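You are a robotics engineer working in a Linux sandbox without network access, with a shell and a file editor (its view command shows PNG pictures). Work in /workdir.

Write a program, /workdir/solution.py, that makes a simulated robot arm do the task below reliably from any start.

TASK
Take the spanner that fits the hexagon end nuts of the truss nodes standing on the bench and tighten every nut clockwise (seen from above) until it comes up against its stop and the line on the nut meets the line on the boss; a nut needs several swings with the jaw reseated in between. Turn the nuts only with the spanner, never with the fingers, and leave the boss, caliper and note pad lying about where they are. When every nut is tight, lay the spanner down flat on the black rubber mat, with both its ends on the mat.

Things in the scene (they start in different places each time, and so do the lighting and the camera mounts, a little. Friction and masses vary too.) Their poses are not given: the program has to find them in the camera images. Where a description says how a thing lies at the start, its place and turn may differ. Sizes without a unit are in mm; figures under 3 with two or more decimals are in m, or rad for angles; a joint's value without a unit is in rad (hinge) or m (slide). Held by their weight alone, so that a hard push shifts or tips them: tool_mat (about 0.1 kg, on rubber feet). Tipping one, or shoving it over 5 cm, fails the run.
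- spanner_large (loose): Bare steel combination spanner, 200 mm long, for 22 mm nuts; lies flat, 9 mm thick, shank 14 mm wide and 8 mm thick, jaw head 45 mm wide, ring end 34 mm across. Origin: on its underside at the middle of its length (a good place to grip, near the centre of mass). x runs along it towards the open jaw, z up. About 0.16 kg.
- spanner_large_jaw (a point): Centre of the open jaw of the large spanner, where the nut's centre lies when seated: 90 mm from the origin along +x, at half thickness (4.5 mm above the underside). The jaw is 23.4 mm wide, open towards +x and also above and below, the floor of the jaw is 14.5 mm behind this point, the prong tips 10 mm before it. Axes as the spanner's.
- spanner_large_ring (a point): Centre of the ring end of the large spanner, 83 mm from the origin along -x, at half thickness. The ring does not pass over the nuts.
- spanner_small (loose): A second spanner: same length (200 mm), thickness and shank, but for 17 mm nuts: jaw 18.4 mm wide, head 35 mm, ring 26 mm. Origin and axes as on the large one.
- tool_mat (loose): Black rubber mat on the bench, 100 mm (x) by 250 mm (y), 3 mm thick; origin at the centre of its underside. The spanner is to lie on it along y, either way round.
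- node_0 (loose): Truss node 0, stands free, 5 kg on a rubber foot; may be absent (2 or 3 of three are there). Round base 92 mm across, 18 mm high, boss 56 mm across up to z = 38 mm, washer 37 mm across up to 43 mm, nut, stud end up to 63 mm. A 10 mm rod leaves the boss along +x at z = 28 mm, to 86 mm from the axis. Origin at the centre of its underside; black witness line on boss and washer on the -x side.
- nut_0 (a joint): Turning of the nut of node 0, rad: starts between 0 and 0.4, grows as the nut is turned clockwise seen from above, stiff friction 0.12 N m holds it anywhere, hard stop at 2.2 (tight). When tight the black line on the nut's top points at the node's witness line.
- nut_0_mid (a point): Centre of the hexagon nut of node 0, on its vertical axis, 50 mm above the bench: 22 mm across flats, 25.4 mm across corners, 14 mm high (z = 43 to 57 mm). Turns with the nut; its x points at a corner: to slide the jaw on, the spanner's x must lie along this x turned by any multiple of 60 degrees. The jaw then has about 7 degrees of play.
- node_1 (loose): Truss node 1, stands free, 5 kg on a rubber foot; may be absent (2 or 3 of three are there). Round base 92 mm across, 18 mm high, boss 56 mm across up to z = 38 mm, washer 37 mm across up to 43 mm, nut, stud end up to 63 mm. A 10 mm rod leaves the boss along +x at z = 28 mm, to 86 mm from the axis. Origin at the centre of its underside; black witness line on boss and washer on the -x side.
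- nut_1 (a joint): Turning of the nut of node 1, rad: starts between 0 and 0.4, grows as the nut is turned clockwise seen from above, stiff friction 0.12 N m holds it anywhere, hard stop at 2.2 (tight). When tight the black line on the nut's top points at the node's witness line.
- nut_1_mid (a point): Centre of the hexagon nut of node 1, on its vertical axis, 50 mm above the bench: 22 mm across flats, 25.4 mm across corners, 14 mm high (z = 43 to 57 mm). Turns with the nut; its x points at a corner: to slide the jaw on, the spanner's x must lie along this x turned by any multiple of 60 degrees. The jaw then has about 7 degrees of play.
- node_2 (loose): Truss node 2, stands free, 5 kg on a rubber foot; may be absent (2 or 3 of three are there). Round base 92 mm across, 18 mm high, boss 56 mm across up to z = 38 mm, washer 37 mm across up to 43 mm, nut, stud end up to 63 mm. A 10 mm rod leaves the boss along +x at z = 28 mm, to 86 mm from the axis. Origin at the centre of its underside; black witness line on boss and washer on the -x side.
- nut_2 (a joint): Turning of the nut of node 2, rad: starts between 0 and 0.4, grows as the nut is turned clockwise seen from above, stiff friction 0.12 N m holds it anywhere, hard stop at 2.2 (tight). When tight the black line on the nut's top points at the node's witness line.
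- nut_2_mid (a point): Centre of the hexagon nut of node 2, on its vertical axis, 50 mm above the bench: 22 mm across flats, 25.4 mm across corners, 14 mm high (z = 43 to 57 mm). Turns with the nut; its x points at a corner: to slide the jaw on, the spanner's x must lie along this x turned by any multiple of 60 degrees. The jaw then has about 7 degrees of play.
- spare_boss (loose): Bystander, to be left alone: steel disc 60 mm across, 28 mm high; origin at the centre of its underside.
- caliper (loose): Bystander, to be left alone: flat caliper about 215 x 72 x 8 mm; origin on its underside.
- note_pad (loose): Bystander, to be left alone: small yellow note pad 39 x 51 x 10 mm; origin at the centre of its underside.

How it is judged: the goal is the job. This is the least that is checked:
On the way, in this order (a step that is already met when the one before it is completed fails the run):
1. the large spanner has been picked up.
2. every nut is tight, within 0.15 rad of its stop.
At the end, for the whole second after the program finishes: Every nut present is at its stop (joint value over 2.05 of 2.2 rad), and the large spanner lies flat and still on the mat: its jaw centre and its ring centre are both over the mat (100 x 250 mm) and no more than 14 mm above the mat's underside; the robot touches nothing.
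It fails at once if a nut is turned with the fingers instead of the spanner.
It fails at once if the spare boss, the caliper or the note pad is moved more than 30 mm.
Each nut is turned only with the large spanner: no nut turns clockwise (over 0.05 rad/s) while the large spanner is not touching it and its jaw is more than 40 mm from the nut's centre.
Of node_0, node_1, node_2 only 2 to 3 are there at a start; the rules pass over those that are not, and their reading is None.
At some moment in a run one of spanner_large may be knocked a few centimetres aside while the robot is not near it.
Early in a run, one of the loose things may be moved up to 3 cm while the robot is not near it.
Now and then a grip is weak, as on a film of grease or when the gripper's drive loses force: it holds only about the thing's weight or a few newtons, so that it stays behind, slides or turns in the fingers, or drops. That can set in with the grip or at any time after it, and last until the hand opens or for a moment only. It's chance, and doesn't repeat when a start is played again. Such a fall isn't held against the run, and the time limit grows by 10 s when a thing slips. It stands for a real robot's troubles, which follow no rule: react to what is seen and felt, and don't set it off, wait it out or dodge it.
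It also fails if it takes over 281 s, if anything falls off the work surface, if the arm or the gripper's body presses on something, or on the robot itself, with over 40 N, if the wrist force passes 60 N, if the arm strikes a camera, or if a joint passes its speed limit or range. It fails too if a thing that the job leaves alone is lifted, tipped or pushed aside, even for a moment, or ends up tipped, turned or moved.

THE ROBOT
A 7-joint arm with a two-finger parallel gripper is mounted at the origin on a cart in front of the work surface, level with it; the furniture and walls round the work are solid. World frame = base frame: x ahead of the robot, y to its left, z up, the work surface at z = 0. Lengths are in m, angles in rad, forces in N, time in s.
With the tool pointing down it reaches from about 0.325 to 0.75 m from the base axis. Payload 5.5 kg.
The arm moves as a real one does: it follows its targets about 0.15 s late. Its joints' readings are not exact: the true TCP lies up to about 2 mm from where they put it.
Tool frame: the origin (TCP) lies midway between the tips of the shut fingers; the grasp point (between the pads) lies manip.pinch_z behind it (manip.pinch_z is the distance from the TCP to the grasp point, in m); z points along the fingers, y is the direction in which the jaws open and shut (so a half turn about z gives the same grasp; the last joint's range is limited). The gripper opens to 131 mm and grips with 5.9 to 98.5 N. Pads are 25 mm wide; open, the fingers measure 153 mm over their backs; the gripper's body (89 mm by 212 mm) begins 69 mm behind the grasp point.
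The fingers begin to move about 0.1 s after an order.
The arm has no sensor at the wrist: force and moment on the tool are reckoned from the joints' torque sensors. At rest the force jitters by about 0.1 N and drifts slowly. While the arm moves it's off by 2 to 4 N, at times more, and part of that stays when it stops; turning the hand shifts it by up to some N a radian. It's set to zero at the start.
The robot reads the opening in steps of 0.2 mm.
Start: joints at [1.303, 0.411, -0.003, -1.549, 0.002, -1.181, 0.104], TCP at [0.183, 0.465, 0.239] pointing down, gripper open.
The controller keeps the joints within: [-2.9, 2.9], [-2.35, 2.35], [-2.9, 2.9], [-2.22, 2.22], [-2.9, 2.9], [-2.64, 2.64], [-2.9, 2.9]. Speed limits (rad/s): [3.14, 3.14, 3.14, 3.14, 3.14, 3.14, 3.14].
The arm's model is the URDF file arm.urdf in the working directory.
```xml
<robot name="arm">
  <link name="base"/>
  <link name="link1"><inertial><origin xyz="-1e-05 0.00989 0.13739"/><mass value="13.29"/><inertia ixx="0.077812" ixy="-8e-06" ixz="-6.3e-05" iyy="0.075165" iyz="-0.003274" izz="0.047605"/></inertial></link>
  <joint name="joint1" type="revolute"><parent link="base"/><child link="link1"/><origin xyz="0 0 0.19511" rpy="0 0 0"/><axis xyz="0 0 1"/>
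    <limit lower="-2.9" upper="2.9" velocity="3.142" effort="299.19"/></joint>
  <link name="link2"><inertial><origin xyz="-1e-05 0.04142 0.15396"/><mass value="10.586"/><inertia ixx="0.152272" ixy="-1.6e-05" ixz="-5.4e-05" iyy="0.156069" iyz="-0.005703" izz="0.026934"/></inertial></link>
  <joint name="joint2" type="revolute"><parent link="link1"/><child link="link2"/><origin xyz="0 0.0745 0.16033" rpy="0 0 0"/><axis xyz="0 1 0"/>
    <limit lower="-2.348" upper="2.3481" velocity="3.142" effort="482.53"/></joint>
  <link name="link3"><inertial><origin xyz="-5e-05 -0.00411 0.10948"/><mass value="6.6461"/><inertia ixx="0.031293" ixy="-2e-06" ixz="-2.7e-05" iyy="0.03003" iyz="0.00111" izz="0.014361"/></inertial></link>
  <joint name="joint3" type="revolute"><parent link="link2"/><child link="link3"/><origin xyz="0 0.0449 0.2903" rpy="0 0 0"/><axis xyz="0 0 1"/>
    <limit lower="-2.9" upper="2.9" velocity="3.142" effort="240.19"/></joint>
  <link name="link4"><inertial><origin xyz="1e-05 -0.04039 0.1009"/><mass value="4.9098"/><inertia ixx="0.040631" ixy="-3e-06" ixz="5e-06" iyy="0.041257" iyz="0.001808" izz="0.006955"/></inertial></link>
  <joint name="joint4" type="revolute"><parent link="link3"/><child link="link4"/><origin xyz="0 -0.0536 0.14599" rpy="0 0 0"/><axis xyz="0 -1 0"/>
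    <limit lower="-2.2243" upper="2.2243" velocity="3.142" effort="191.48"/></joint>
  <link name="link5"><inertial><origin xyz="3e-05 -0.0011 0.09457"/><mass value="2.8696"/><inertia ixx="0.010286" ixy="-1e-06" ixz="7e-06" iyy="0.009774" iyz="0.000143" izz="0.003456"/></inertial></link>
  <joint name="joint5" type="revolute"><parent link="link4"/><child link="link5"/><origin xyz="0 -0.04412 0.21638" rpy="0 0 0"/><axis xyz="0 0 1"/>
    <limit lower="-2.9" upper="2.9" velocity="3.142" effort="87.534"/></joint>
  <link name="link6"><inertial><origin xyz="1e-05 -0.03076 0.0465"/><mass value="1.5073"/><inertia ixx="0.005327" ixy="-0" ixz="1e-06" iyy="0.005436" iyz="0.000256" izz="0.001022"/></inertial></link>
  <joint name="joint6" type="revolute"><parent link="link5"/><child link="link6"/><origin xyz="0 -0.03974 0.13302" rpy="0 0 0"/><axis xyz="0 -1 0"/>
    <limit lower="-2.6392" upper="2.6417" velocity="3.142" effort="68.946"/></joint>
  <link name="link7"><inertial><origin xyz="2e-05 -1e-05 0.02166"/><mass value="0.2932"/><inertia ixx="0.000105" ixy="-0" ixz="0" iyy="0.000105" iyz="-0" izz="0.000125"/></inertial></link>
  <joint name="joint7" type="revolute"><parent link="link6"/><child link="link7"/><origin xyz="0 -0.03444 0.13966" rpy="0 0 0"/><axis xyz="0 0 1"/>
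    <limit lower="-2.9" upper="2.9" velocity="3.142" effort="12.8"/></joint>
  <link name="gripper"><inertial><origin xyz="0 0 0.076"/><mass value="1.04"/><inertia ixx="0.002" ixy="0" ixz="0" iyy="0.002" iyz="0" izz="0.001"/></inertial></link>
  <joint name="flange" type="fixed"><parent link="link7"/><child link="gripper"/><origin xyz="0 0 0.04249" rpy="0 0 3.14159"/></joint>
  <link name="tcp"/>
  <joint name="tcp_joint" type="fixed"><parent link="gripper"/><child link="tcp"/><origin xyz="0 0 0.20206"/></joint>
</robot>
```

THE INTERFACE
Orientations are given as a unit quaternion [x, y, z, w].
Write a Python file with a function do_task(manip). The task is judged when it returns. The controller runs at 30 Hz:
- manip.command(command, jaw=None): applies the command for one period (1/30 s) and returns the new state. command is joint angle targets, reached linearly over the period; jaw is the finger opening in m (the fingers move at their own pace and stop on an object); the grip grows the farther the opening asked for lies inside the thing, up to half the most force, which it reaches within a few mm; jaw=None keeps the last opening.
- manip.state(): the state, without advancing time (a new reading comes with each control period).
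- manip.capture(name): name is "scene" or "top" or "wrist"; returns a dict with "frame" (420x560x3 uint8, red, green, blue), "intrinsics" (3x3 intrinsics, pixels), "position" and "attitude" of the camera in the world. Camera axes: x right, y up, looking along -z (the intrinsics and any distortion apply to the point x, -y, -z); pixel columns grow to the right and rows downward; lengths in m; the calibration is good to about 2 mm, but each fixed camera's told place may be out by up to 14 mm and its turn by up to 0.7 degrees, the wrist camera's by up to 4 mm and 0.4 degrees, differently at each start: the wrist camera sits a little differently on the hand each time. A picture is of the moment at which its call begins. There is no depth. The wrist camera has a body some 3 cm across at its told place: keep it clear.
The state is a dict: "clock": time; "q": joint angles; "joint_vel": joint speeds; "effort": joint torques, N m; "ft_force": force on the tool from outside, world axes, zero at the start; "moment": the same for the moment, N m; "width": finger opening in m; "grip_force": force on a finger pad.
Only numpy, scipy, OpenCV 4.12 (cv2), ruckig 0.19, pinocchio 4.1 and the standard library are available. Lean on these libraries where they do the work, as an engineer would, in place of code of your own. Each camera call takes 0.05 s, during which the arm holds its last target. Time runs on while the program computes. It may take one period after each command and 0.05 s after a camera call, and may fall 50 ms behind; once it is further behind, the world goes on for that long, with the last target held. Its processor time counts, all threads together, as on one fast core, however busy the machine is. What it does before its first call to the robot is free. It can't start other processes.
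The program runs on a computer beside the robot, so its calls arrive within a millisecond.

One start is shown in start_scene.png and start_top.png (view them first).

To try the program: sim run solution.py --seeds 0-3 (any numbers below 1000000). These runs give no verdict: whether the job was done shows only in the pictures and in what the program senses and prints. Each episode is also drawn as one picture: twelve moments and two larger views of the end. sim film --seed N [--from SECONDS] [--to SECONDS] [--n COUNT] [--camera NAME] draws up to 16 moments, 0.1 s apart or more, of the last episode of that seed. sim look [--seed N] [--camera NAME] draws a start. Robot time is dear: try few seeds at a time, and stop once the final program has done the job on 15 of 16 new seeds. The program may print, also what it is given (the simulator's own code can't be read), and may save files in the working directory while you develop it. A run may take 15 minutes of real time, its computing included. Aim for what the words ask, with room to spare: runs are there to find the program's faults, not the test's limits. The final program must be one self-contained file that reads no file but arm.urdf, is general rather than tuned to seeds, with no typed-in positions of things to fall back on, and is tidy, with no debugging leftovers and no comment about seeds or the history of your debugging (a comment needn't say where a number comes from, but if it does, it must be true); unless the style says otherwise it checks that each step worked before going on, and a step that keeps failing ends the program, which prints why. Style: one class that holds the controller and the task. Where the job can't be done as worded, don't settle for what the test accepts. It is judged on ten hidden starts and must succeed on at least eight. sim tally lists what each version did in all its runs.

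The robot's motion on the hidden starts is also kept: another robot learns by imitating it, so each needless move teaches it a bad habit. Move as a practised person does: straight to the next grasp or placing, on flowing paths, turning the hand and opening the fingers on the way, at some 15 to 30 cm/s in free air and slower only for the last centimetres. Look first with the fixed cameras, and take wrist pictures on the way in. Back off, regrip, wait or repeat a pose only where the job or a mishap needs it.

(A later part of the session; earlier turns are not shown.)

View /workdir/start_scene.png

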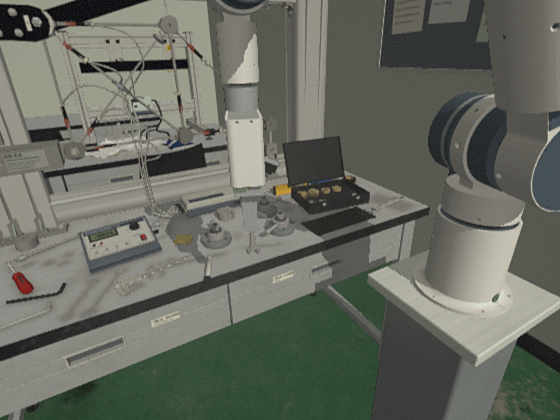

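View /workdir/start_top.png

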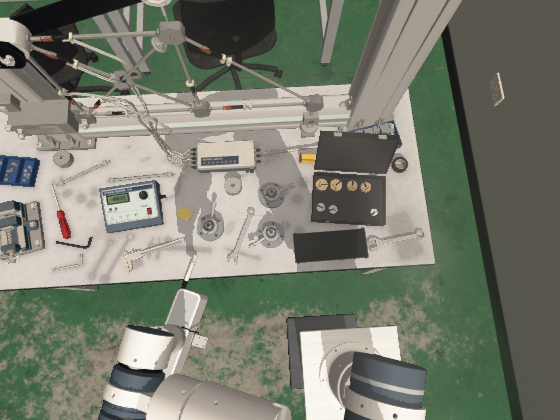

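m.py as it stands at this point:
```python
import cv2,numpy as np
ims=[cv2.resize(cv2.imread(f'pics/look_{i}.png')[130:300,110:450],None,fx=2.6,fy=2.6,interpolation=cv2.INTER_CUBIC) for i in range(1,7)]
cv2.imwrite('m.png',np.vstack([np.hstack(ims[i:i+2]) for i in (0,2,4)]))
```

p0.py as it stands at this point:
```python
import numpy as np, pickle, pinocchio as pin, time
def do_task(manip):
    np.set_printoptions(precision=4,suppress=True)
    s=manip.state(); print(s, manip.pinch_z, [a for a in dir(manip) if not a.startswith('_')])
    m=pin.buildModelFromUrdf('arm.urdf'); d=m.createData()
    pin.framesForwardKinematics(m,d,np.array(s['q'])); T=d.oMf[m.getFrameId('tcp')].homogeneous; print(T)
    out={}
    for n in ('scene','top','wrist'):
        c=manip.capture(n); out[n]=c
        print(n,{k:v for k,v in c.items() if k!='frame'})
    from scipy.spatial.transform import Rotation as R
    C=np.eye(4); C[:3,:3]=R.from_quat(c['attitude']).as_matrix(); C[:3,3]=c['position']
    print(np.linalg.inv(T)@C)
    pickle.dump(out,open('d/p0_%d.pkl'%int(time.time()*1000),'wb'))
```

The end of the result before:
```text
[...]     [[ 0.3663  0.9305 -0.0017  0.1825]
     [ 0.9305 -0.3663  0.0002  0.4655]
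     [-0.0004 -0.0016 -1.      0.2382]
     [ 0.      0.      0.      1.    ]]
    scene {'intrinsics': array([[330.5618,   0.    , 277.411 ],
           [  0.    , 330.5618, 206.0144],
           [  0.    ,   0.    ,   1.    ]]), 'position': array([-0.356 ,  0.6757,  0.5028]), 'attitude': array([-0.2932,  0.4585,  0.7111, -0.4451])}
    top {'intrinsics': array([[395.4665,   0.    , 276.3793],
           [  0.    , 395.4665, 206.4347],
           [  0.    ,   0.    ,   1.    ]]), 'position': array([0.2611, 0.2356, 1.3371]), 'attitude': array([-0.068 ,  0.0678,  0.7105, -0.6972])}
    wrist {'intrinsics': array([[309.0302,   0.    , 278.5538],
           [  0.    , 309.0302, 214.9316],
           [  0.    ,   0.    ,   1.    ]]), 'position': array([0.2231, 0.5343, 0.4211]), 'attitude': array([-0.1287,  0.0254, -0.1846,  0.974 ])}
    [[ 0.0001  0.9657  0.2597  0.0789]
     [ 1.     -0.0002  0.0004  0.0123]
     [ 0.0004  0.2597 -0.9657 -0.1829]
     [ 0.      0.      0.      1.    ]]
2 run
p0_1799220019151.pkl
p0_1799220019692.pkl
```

```bash
cd /workdir; cat > p0.py <<E
import pickle, time
def do_task(manip):
    out={n:manip.capture(n) for n in ('top','wrist','scene')}
    pickle.dump(out,open('d/p0_%d.pkl'%int(time.time()*1000),'wb'))
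E
sim run p0.py --seeds 2-15 | grep -c ran; i=0; for f in $(ls d/p0_*.pkl); do mv $f d/s$i.pkl; i=$((i+1)); done; ls d
cat > m.py <<E
import cv2,numpy as np,pickle
from scipy.spatial.transform import Rotation as R
def ortho(c,z,x0,x1,y0,y1,res):
    Rm=R.from_quat(c['attitude']).as_matrix()@np.diag([1,-1,-1]); P=c['intrinsics']@np.c_[Rm.T,-Rm.T@c['position']]
    A=np.array([[0,-res,x1],[-res,0,y1],[0,0,z],[0,0,1]])
    return cv2.warpPerspective(c['frame'],P@A,(int((y1-y0)/res),int((x1-x0)/res)),flags=cv2.INTER_CUBIC|cv2.WARP_INVERSE_MAP)
ims=[]
for i in range(6,16):
    c=pickle.load(open(f'd/s{i}.pkl','rb'))['top']
    im=ortho(c,0,.3,.8,-.4,.7,.00125)[...,::-1].copy()
    for k in range(3,9): cv2.putText(im,str(k/10),(0,int((.8-k/10)/.00125)),0,.4,(0,0,255))
    for k in range(-4,8): cv2.putText(im,'|'+str(k/10),(int((.7-k/10)/.00125),395),0,.4,(0,0,255))
    ims.append(im)
cv2.imwrite('m.png',np.vstack([np.hstack(ims[i:i+2]) for i in range(0,10,2)]))
E
python m.py
```

View /workdir/m.png

```text
14
s0.pkl
s1.pkl
s10.pkl
s11.pkl
s12.pkl
s13.pkl
s14.pkl
s15.pkl
s2.pkl
s3.pkl
s4.pkl
s5.pkl
s6.pkl
s7.pkl
s8.pkl
s9.pkl
```

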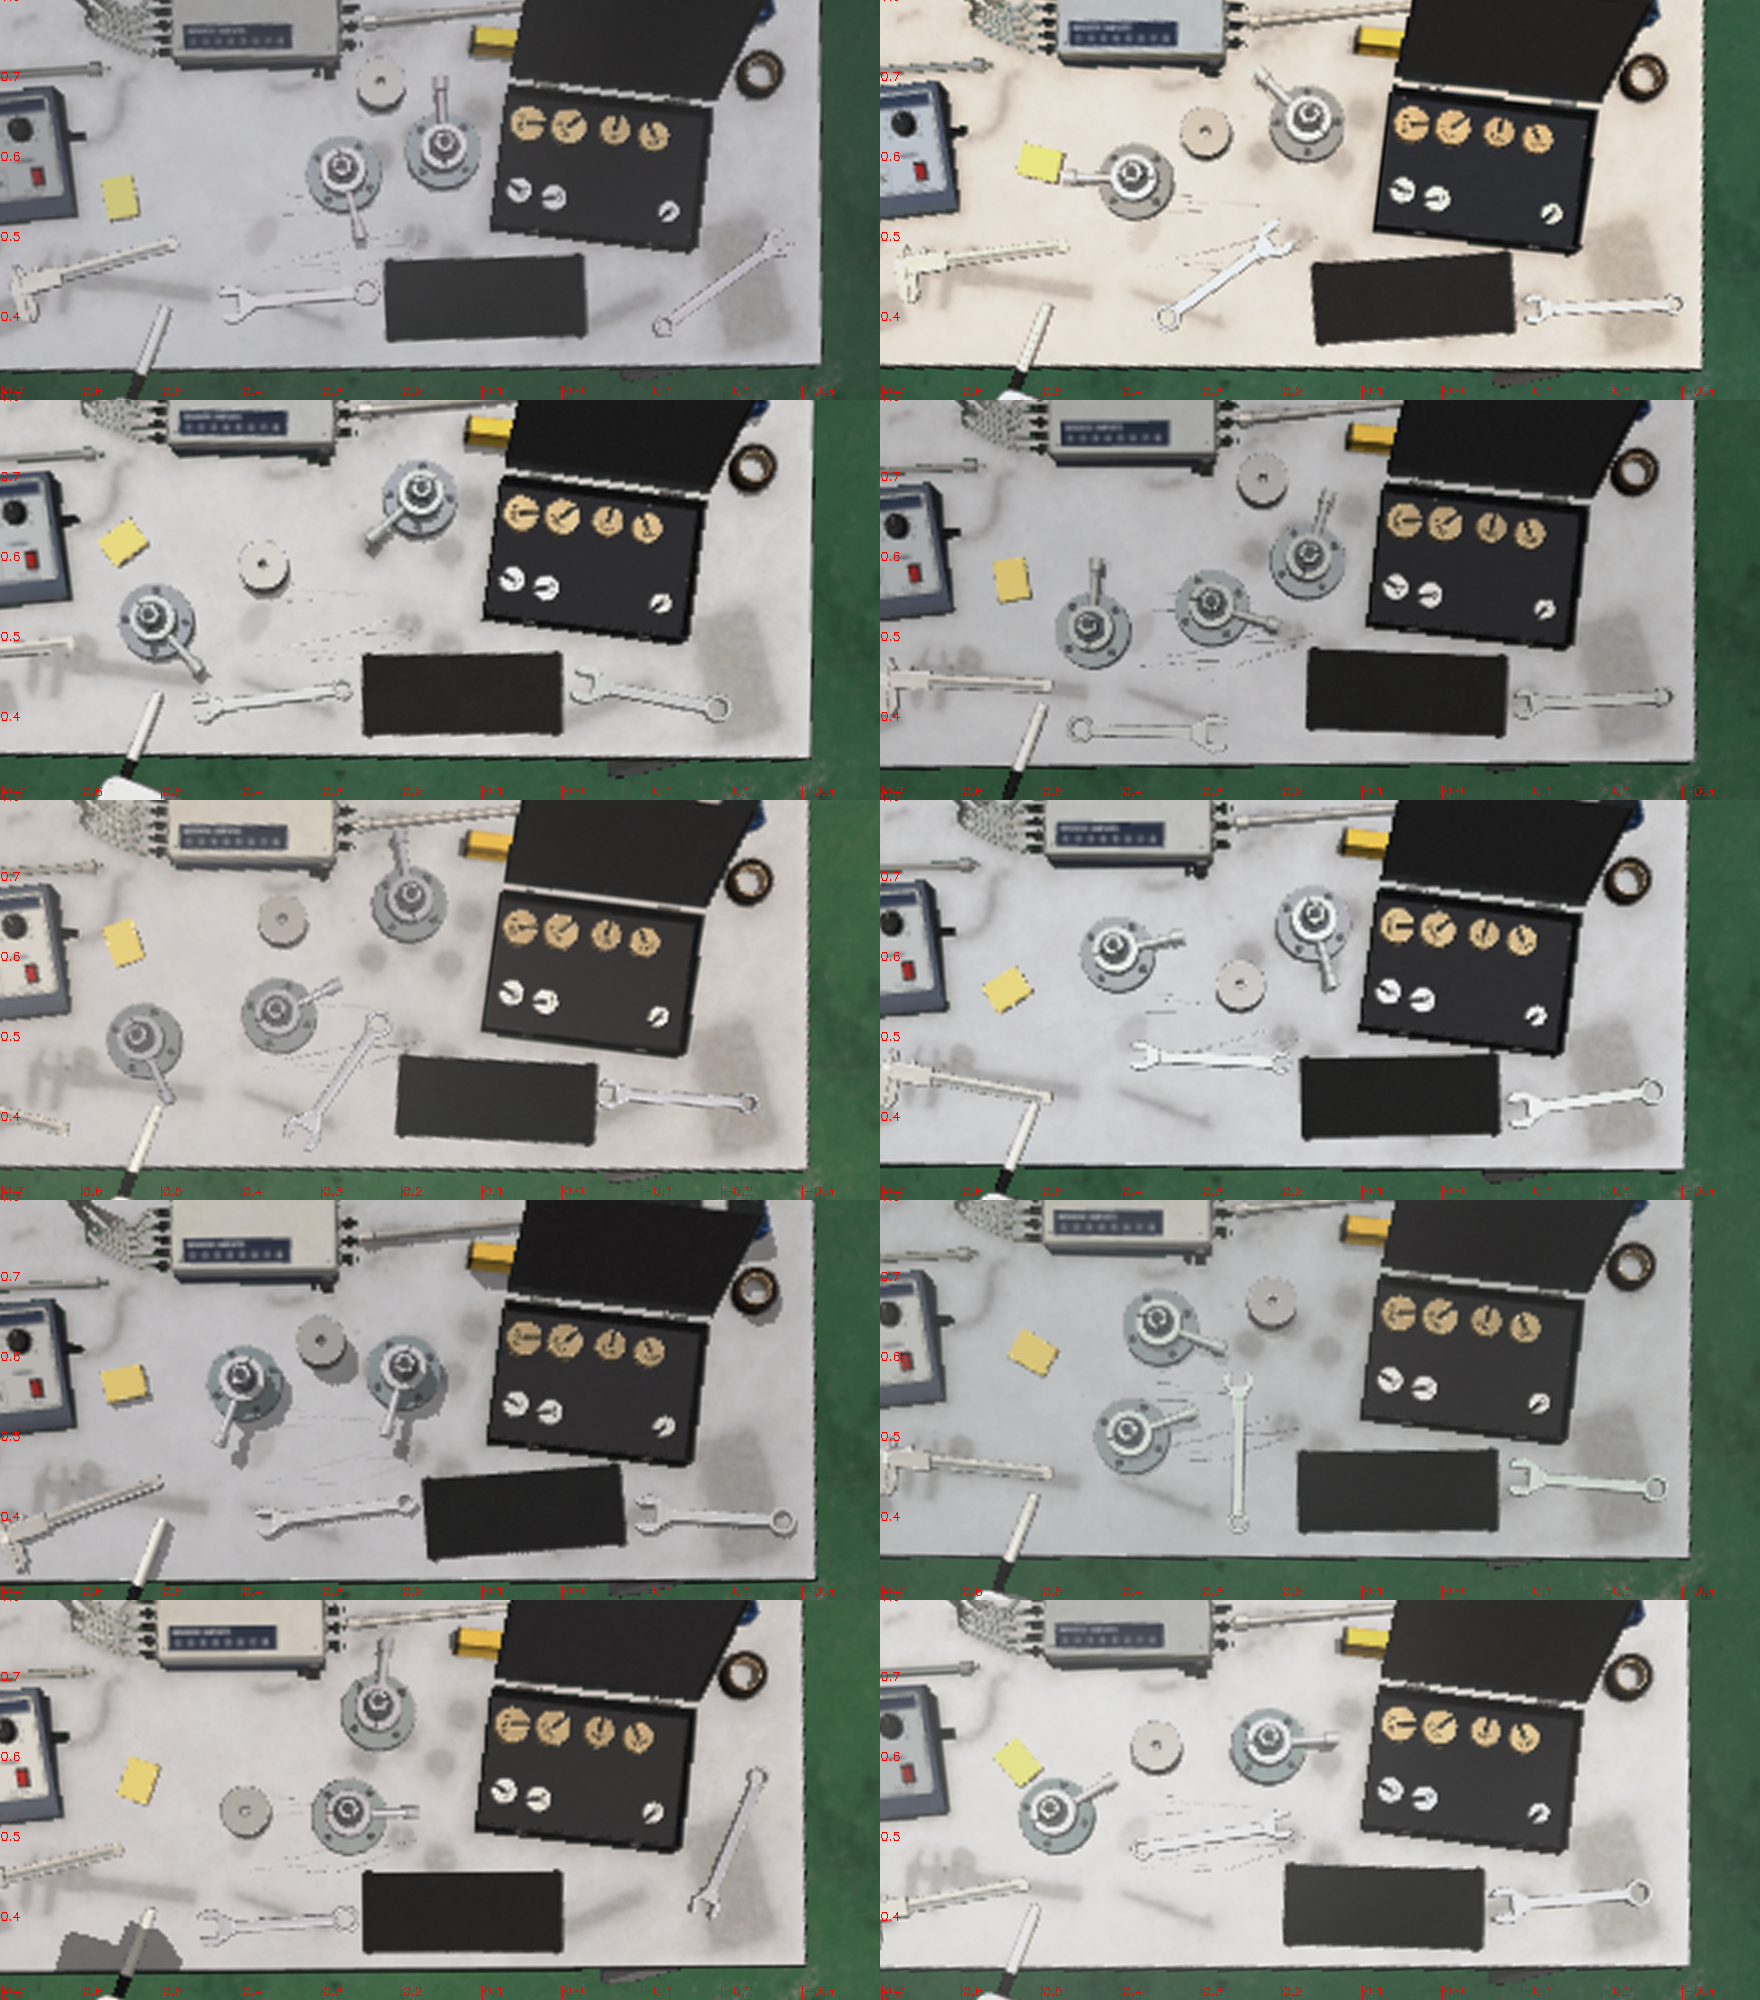

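```bash
cd /workdir; cat > p1.py <<'E'
import numpy as np, pickle, pinocchio as pin
m=pin.buildModelFromUrdf('arm.urdf'); d=m.createData(); F=m.getFrameId('tcp')
def rot(y): c,s=np.cos(y),np.sin(y); return np.array([[c,s,0],[s,-c,0],[0,0,-1.]])
def fk(q): pin.framesForwardKinematics(m,d,q); return d.oMf[F].homogeneous.copy()
def ik(q,p):
    q=q.copy()
    for i in range(4):
        T=fk(q); J=pin.computeFrameJacobian(m,d,q,F,pin.LOCAL_WORLD_ALIGNED)
        e=np.r_[p[:3]-T[:3,3],pin.log3(rot(p[3])@T[:3,:3].T)]
        k=[0,1,3,4,5,6]; q[k]+=np.linalg.solve(J[:,k],e)
    return q
def do_task(manip):
    s=manip.state(); q=np.array(s['q']); T=fk(q); p=np.r_[T[:3,3],np.arctan2(T[1,0],T[0,0])]
    log=[];pics=[]
    def go(g,t,jaw=None,n=10):
        nonlocal q,p
        g=np.array(g,float); N=int(t*30)
        for i in range(1,N+n+1):
            u=min(1,i/N); u=u**3*(10-15*u+6*u*u); pp=p+(g-p)*u; q=ik(q,pp); s=manip.command(q,jaw); log.append((pp,q,s))
        p=g
    def cap():
        c=manip.capture('wrist'); c['T']=fk(np.array(manip.state()['q'])); pics.append(c)
    h=np.pi/2
    go([.425,.325,.2,h],1.5,.04);cap()
    go([.425,.325,.12,h],1);cap()
    go([.425,.325,.06,h],1);cap()
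    go([.425,.325,.003,h],1.5);cap()
    go([.425,.325,.003,h],.5,0.);cap()
    go([.425,.325,.1,h],1);cap()
    go([.45,.26,.1,.2],1.5);cap()
    go([.45,.26,.0485,.2],1.);cap()
    go([.45,.26,.08,.2],1.);
    go([.49,.33,.08,-.7],1.5);cap()
    go([.49,.33,.08,.3],1.5);
    go([.49,.18,.08,-.3],1.5);cap()
    go([.49,.18,.0485,-.3],1);cap()
    go([.49,.18,.15,-.3],1);cap()
    pickle.dump((log,pics),open('d/p1.pkl','wb'))
E
sim run p1.py --seeds 6
cat > m2.py <<E
import cv2,numpy as np,pickle
log,pics=pickle.load(open('d/p1.pkl','rb'))
ims=[c['frame'][:330,:,::-1] for c in pics]
cv2.imwrite('m.png',np.vstack([np.hstack(ims[i:i+3]) for i in range(0,12,3)]))
E
python m2.py
```

View /workdir/m.png

```text
seed 6: ran (23.07 s)
  peaks (forces smoothed over 0.04 s; joint_speed as a share of its limit): {'wrist_N': 3.67, 'joint_speed': 0.48}
seed 6 drawn, picture: /workdir/pics/film_17_6.png
1 run
```

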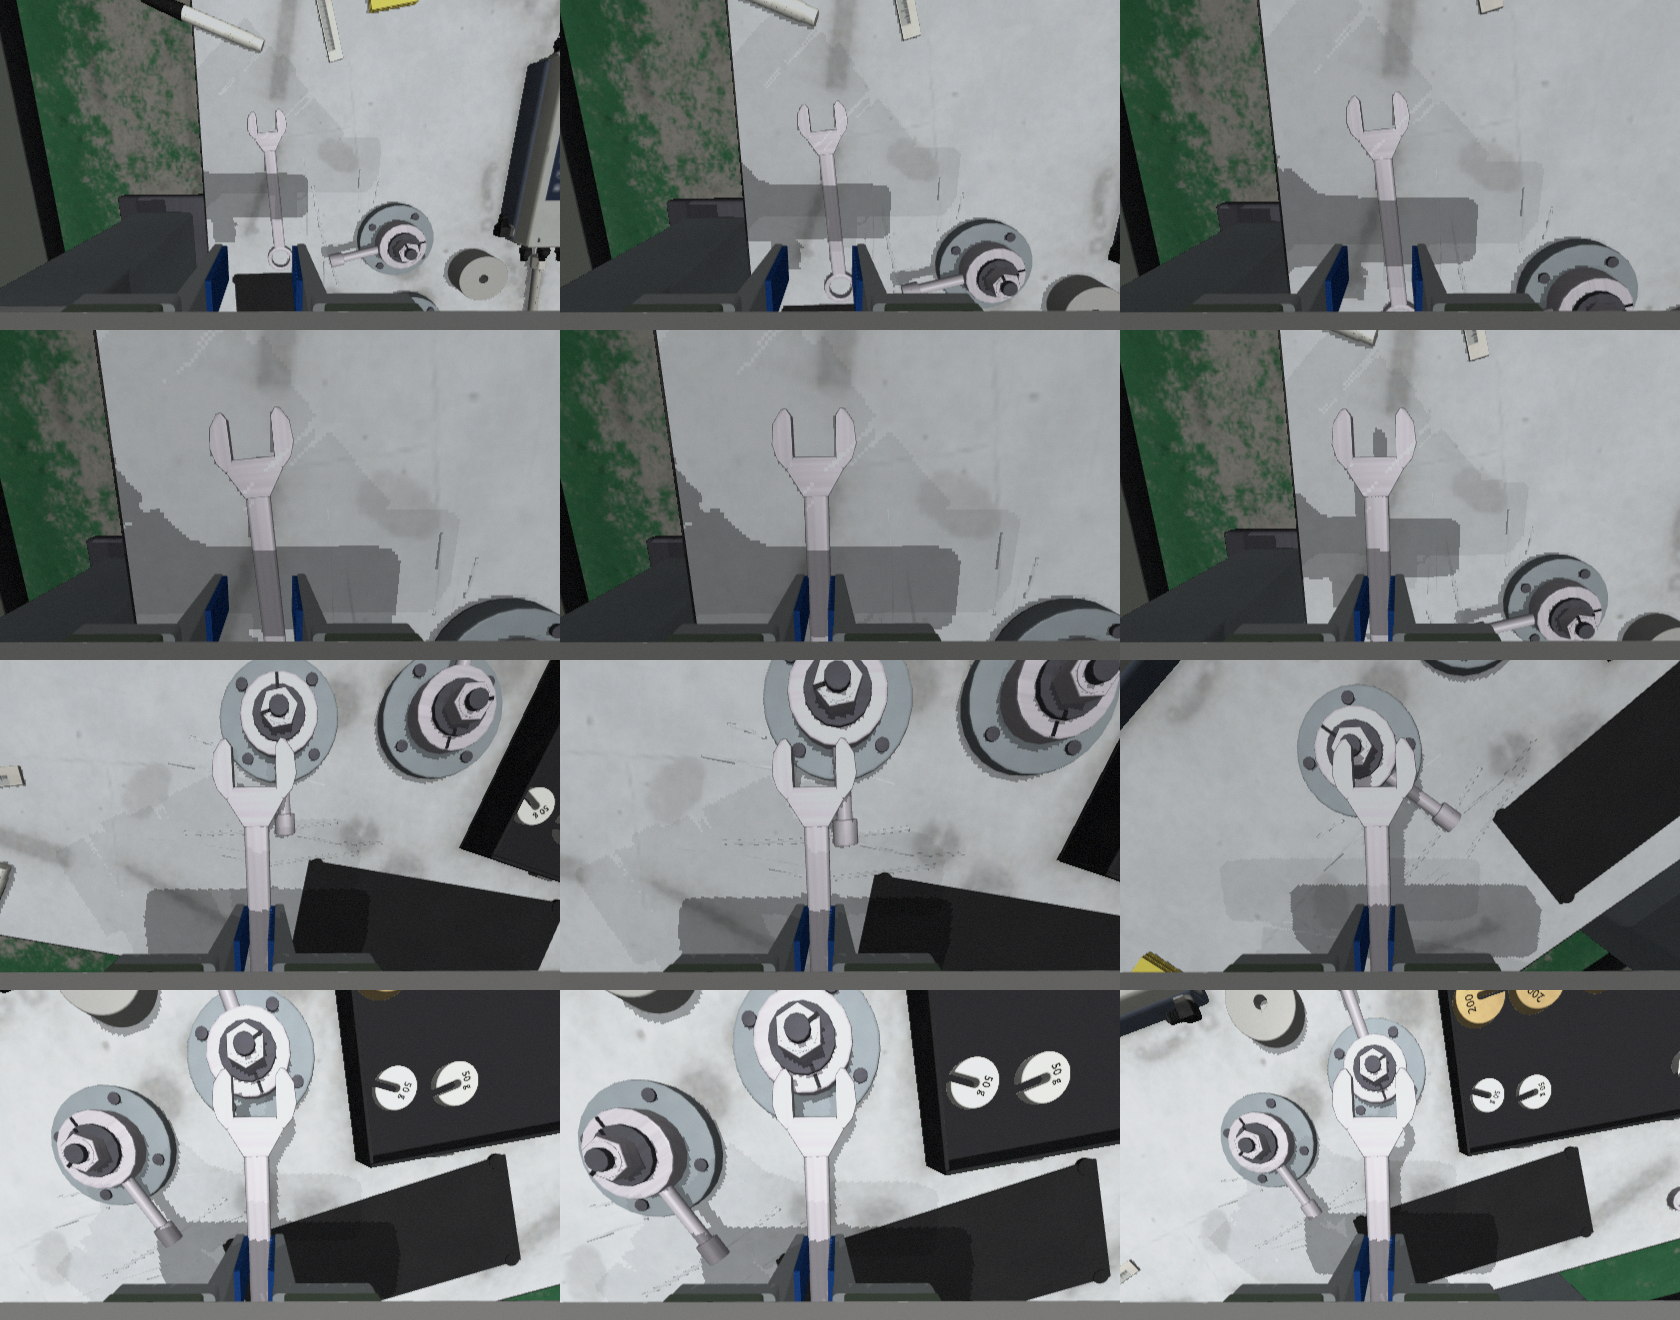

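```bash
cd /workdir; cat > m2.py <<E
import cv2,numpy as np,pickle
np.set_printoptions(precision=3,suppress=True,linewidth=200)
from scipy.spatial.transform import Rotation as R
log,pics=pickle.load(open('d/p1.pkl','rb'))
def ortho(c,z,x0,x1,y0,y1,res):
    Rm=R.from_quat(c['attitude']).as_matrix()@np.diag([1,-1,-1]); P=c['intrinsics']@np.c_[Rm.T,-Rm.T@c['position']]
    A=np.array([[res,0,x0],[0,-res,y1],[0,0,z],[0,0,1]])
    return cv2.warpPerspective(c['frame'],P@A,(int(round((x1-x0)/res)),int(round((y1-y0)/res))),flags=cv2.INTER_CUBIC|cv2.WARP_INVERSE_MAP)[...,::-1]
a=ortho(pics[4],.009,.385,.465,.325+.02,.325+.12,.0001)
b=ortho(pics[1],.009,.385,.465,.325-.12,.325+.13,.00025)
n=cv2.resize(pics[10]['frame'][:160,170:330,::-1],None,fx=4,fy=4,interpolation=cv2.INTER_NEAREST)
n=np.vstack([n,cv2.resize(pics[9]['frame'][10:100,170:330,::-1],None,fx=4,fy=4,interpolation=cv2.INTER_NEAREST)])
cv2.imwrite('m.png',np.hstack([a,b,n]))
import p1
for i,(p,q,s) in enumerate(log):
    if i%8==0: print(i,p,(p1.fk(np.array(s['q']))[:3,3]-p[:3])*1000,s['ft_force'],s['moment'],round(s['width'],4),round(s['grip_force'],1),round(s['effort'][6],3))
for c in pics:
    C=np.eye(4); C[:3,:3]=R.from_quat(c['attitude']).as_matrix(); C[:3,3]=c['position']; print((np.linalg.inv(c['T'])@C)[:3,3]*1000)
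E
python m2.py
```

View /workdir/m.png

View /workdir/pics/film_17_6.png

```text
0 [0.182 0.465 0.238 1.196] [-0.001  0.017  0.022] [ 0.052 -0.029  0.025] [-0.004 -0.006  0.003] 0.1311 0.0 0.017
8 [0.197 0.457 0.236 1.217] [-12.628   8.268   2.704] [-1.536  0.246 -0.23 ] [ 0.092  0.182 -0.035] 0.0942 0.0 -0.825
16 [0.25  0.426 0.228 1.301] [-33.703  21.571   6.414] [-2.009  0.905  1.577] [-0.076  0.133 -0.147] 0.0419 0.0 -1.118
24 [0.329 0.381 0.215 1.422] [-42.638  28.82   12.293] [-2.001  1.69   2.608] [-0.014  0.158 -0.228] 0.04 0.0 -1.249
32 [0.395 0.342 0.205 1.525] [-33.921  19.788   8.558] [-3.122  1.62   0.531] [ 0.186  0.44  -0.227] 0.04 0.0 -1.134
40 [0.424 0.326 0.2   1.569] [-11.019   7.027   4.459] [-2.981  0.929  1.472] [-0.02   0.279 -0.236] 0.04 0.0 -0.894
48 [0.425 0.325 0.2   1.571] [-0.864  1.314  1.472] [-3.716  1.516  1.616] [ 0.032  0.319 -0.207] 0.04 0.0 -0.862
56 [0.425 0.325 0.2   1.571] [-0.366  0.62   0.478] [-3.539  1.256  1.303] [ 0.055  0.344 -0.201] 0.04 0.0 -0.888
64 [0.425 0.325 0.183 1.571] [ 1.71   1.867 13.866] [-2.928  1.001  2.648] [-0.05   0.292 -0.371] 0.04 0.0 -1.105
72 [0.425 0.325 0.145 1.571] [ 0.352  0.538 20.639] [-1.985  0.155  1.739] [-0.143  0.078 -0.187] 0.04 0.0 -0.83
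80 [0.425 0.325 0.122 1.571] [-0.184  0.039  9.366] [-1.445  0.335  1.683] [-0.196 -0.095 -0.11 ] 0.04 0.0 -0.741
88 [0.425 0.325 0.12  1.571] [0.112 0.274 0.585] [-1.151 -0.084  1.988] [-0.239 -0.094 -0.145] 0.04 0.0 -0.885
96 [0.425 0.325 0.12  1.571] [0.15  0.303 0.498] [-0.929 -0.321  1.897] [-0.238 -0.105 -0.138] 0.04 0.0 -0.825
104 [0.425 0.325 0.107 1.571] [0.338 0.44  9.068] [-0.696 -0.335  2.473] [-0.266 -0.155 -0.133] 0.04 0.0 -0.837
112 [0.425 0.325 0.079 1.571] [ 0.031  0.191 15.057] [-1.868 -0.281  0.657] [-0.119  0.197 -0.253] 0.04 0.0 -1.038
120 [0.425 0.325 0.061 1.571] [-0.382 -0.137  6.738] [-1.384  0.544  0.916] [-0.054  0.039 -0.071] 0.04 0.0 -0.746
128 [0.425 0.325 0.06  1.571] [0.06  0.25  0.367] [-1.537  0.078  1.178] [-0.132  0.07  -0.179] 0.04 0.0 -0.824
136 [0.425 0.325 0.06  1.571] [ 0.444 -0.154  0.434] [-1.898 -0.137  0.599] [-0.089  0.216 -0.239] 0.04 0.0 -0.84
144 [0.425 0.325 0.056 1.571] [ 0.408 -0.236  3.252] [-2.105 -0.314  0.855] [-0.123  0.218 -0.277] 0.04 0.0 -0.866
152 [0.425 0.325 0.042 1.571] [ 0.236 -0.067  8.096] [-2.142 -0.46   1.475] [-0.206  0.138 -0.29 ] 0.04 0.0 -0.872
160 [0.425 0.325 0.023 1.571] [ 0.125 -0.176  9.723] [-2.661  0.204  2.673] [-0.253  0.059 -0.284] 0.04 0.0 -0.929
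168 [0.425 0.325 0.009 1.571] [-0.102 -0.145  6.842] [-2.48   0.173  2.035] [-0.209  0.075 -0.249] 0.04 0.0 -1.004
176 [0.425 0.325 0.003 1.571] [-0.067 -0.102  1.922] [-1.869  0.654  1.49 ] [-0.069  0.075 -0.11 ] 0.04 0.0 -0.726
184 [0.425 0.325 0.003 1.571] [0.143 0.061 0.238] [-1.522  0.766  1.76 ] [-0.09   0.008 -0.079] 0.04 0.0 -0.698
192 [0.425 0.325 0.003 1.571] [ 0.072 -0.     0.073] [-1.587  0.687  1.606] [-0.073  0.042 -0.091] 0.04 0.0 -0.712
200 [0.425 0.325 0.003 1.571] [0.082 0.021 0.073] [-2.009  1.152  1.854] [ 0.077  0.213 -0.034] 0.0133 49.0 -0.466
208 [0.425 0.325 0.003 1.571] [0.082 0.022 0.071] [-2.017  0.836  2.461] [ 0.012  0.236 -0.034] 0.0133 49.0 -0.457
216 [0.425 0.325 0.003 1.571] [ 0.083  0.018 -0.189] [-2.034  0.819  2.478] [ 0.016  0.239 -0.032] 0.0133 49.0 -0.424
224 [0.425 0.325 0.023 1.571] [ -2.822  -2.412 -19.193] [-1.198  1.253 -4.296] [0.242 0.231 0.219] 0.0133 49.0 -0.066
232 [0.425 0.325 0.069 1.571] [ -1.694  -1.577 -26.511] [-1.352  0.645 -2.895] [ 0.208  0.377 -0.152] 0.0133 49.0 -0.194
240 [0.425 0.325 0.098 1.571] [ -1.136  -1.018 -12.734] [-2.383  0.216 -2.848] [ 0.221  0.59  -0.204] 0.0133 49.0 -0.035
248 [0.425 0.325 0.1   1.571] [-0.63  -0.501 -1.151] [-2.233  0.758 -3.309] [ 0.29   0.552 -0.125] 0.0133 49.0 0.476
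256 [0.425 0.325 0.1   1.57 ] [-0.51  -0.294 -0.656] [-2.439  0.739 -3.282] [ 0.237  0.536 -0.153] 0.0133 49.0 0.616
264 [0.427 0.32  0.1   1.466] [-1.84   4.778  0.254] [-2.55   1.042 -3.551] [ 0.317  0.591 -0.16 ] 0.0133 49.0 0.758
272 [0.433 0.304 0.1   1.136] [-2.911 11.417  1.524] [-1.109  0.133 -2.721] [ 0.12   0.276 -0.145] 0.0133 49.0 1.004
280 [0.441 0.283 0.1   0.689] [-3.495 13.439  1.593] [ 0.386  0.866 -1.334] [ 0.038 -0.051  0.079] 0.0133 49.0 1.235
288 [0.448 0.266 0.1   0.334] [-2.015  9.945  1.671] [-0.61   0.581 -2.12 ] [ 0.144  0.088 -0.153] 0.0133 49.0 0.772
296 [0.45  0.26  0.1   0.204] [0.351 3.898 1.701] [ 0.561 -0.247 -0.55 ] [-0.251  0.028  0.049] 0.0133 49.0 0.753
304 [0.45 0.26 0.1  0.2 ] [0.379 1.002 0.805] [ 0.671 -0.756 -0.677] [-0.322  0.009  0.161] 0.0133 49.0 0.768
312 [0.45 0.26 0.1  0.2 ] [0.172 0.068 0.733] [ 0.544 -0.728 -0.106] [-0.381  0.072  0.115] 0.0133 49.0 0.763
320 [0.45  0.26  0.087 0.2  ] [ 1.778  1.005 12.303] [-0.347 -2.196  1.159] [-0.613  0.204  0.096] 0.0133 49.0 0.795
328 [0.45  0.26  0.062 0.2  ] [ 0.351  0.081 13.57 ] [ 1.368 -2.638  0.456] [-0.804  0.015  0.427] 0.0133 49.0 0.963
336 [0.45  0.26  0.049 0.2  ] [-0.21  -0.334  4.737] [ 1.803 -2.991 -0.086] [-0.776 -0.066  0.498] 0.0133 49.0 0.897
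344 [0.45  0.26  0.049 0.2  ] [ 0.259 -0.016  0.419] [ 1.632 -3.022  0.544] [-0.84  -0.024  0.479] 0.0133 49.0 0.694
352 [0.45  0.26  0.049 0.2  ] [ 0.272 -0.011  0.083] [ 1.409 -3.071  0.315] [-0.823 -0.     0.447] 0.0133 49.0 0.522
360 [0.45  0.26  0.057 0.2  ] [-0.622 -0.636 -7.837] [ 2.558 -2.301  0.035] [-0.64  -0.211  0.535] 0.0133 49.0 0.46
368 [0.45  0.26  0.072 0.2  ] [-1.603 -1.39  -9.828] [ 1.606 -3.925 -3.207] [-0.344 -0.366  0.559] 0.0133 49.0 0.387
376 [0.45 0.26 0.08 0.2 ] [-0.083 -0.252 -3.15 ] [ 2.063 -2.642 -3.67 ] [-0.064 -0.466  0.53 ] 0.0133 49.0 0.277
384 [0.45 0.26 0.08 0.2 ] [-0.128 -0.289 -0.294] [ 2.153 -2.82  -4.308] [-0.042 -0.501  0.56 ] 0.0133 49.0 0.273
392 [0.45  0.26  0.08  0.198] [-0.193 -0.436 -0.21 ] [ 2.042 -2.924 -4.315] [-0.037 -0.505  0.558] 0.0133 49.0 0.279
400 [0.454 0.267 0.08  0.112] [-1.492 -5.278  1.69 ] [ 0.952 -3.891 -3.669] [-0.349 -0.272  0.505] 0.0133 49.0 1.318
408 [ 0.464  0.285  0.08  -0.121] [ -2.896 -12.098   4.204] [ 0.527 -5.859 -2.107] [-0.834 -0.096  0.693] 0.0133 49.0 1.709
416 [ 0.477  0.308  0.08  -0.414] [ -3.932 -13.71    3.979] [ 0.503 -5.351 -1.092] [-0.888  0.049  0.807] 0.0133 49.0 1.836
424 [ 0.487  0.325  0.08  -0.631] [-1.773 -9.614  3.634] [-0.494 -6.548 -1.124] [-1.04   0.222  1.055] 0.0133 49.0 1.867
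432 [ 0.49   0.33   0.08  -0.699] [ 1.677 -3.393  3.377] [-0.14  -7.444 -0.414] [-1.166  0.311  1.278] 0.0133 49.0 1.943
440 [ 0.49  0.33  0.08 -0.7 ] [ 0.854 -0.792  1.182] [ 0.906 -6.659  0.093] [-1.073  0.231  1.19 ] 0.0133 49.0 1.833
448 [ 0.49   0.33   0.08  -0.694] [ 0.077 -0.044  0.18 ] [ 1.487 -6.624  0.511] [-1.074  0.196  1.21 ] 0.0133 49.0 1.685
456 [ 0.49   0.33   0.08  -0.578] [-0.003  0.006  0.033] [ 1.801 -6.168  0.5  ] [-1.021  0.178  1.13 ] 0.0133 49.0 0.247
464 [ 0.49   0.33   0.08  -0.303] [-0.008  0.005  0.027] [ 2.265 -5.781 -0.917] [-0.926 -0.192  1.1  ] 0.0133 49.0 0.064
472 [0.49 0.33 0.08 0.02] [-0.006  0.006  0.026] [ 1.636 -5.189 -0.135] [-0.963 -0.02   0.855] 0.0133 49.0 -0.228
480 [0.49  0.33  0.08  0.242] [-0.007  0.011  0.028] [ 2.186 -4.219 -0.204] [-0.894 -0.168  0.732] 0.0133 49.0 -0.092
488 [0.49 0.33 0.08 0.3 ] [-0.006  0.007  0.025] [ 2.924 -4.208 -0.917] [-0.781 -0.35   0.757] 0.0133 49.0 0.109
496 [0.49 0.33 0.08 0.3 ] [-0.007  0.006  0.025] [ 2.583 -4.161 -1.036] [-0.754 -0.324  0.683] 0.0133 49.0 0.003
504 [0.49  0.328 0.08  0.293] [-0.007  1.737  0.026] [ 2.568 -4.117 -1.078] [-0.753 -0.323  0.686] 0.0133 49.0 0.225
512 [0.49  0.308 0.08  0.211] [-2.427 15.404 -3.318] [ 1.734 -0.887 -2.804] [-0.202 -0.225  0.442] 0.0133 49.0 1.195
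520 [0.49  0.264 0.08  0.037] [-0.295 25.044 -0.818] [ 1.326 -0.94  -2.623] [-0.062 -0.269  0.323] 0.0133 49.0 1.159
528 [ 0.49   0.217  0.08  -0.154] [ 0.121 24.869 -0.382] [ 0.99  -1.909 -2.573] [-0.172 -0.24   0.324] 0.0133 49.0 1.088
536 [ 0.49   0.186  0.08  -0.275] [ 0.325 13.397 -0.027] [ 0.726 -3.377 -0.474] [-0.62   0.066  0.449] 0.0133 49.0 1.152
544 [ 0.49  0.18  0.08 -0.3 ] [0.206 1.688 0.092] [ 0.925 -2.892 -1.063] [-0.512 -0.019  0.443] 0.0133 49.0 1.097
552 [ 0.49  0.18  0.08 -0.3 ] [-0.041  0.38  -0.017] [ 1.253 -2.863 -1.377] [-0.48  -0.096  0.517] 0.0133 49.0 1.196
560 [ 0.49   0.18   0.078 -0.3  ] [ 0.105 -0.01   1.777] [ 1.34  -2.776 -1.267] [-0.464 -0.105  0.532] 0.0133 49.0 1.191
568 [ 0.49   0.18   0.066 -0.3  ] [ 2.223  0.876 10.86 ] [ 1.279 -4.351  0.841] [-0.871  0.12   0.752] 0.0133 49.0 1.367
576 [ 0.49   0.18   0.052 -0.3  ] [ 0.179 -0.082  7.094] [ 1.83  -5.129  0.72 ] [-1.042  0.161  0.922] 0.0133 49.0 1.445
584 [ 0.49   0.18   0.049 -0.3  ] [-0.067 -0.19   1.047] [ 1.654 -4.198  1.195] [-0.968  0.264  0.781] 0.0133 49.0 1.232
592 [ 0.49   0.18   0.049 -0.3  ] [0.145 0.296 0.204] [ 1.566 -4.231  1.083] [-0.934  0.213  0.762] 0.0133 49.0 1.146
600 [ 0.49   0.18   0.054 -0.3  ] [ 0.11   0.276 -5.699] [ 1.428 -4.425  1.141] [-0.963  0.217  0.789] 0.0133 49.0 1.021
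608 [ 0.49   0.18   0.093 -0.3  ] [ -3.593  -1.604 -27.166] [ 1.046 -4.402 -3.389] [-0.547 -0.292  0.737] 0.0133 49.0 0.95
616 [ 0.49   0.18   0.138 -0.3  ] [ -1.325  -0.515 -23.491] [ 1.649 -5.892 -3.523] [-0.648 -0.551  1.013] 0.0133 49.0 1.335
624 [ 0.49  0.18  0.15 -0.3 ] [-0.405 -0.119 -4.175] [ 2.097 -4.801 -2.243] [-0.593 -0.466  0.884] 0.0133 49.0 1.417
632 [ 0.49  0.18  0.15 -0.3 ] [-0.718 -0.205 -1.053] [ 1.544 -4.803 -2.784] [-0.623 -0.346  0.85 ] 0.0133 49.0 1.468
[  78.933   12.11  -183.057]
[  78.89    12.226 -182.919]
[  79.087   12.052 -182.857]
[  78.886   12.225 -182.93 ]
[  78.878   12.211 -182.893]
[  78.847   12.177 -182.849]
[  78.93    12.101 -182.959]
[  78.883   12.204 -182.894]
[  79.013   12.262 -183.025]
[  78.847   12.119 -182.881]
[  78.835   12.134 -182.879]
[  78.854   12.242 -182.83 ]
```

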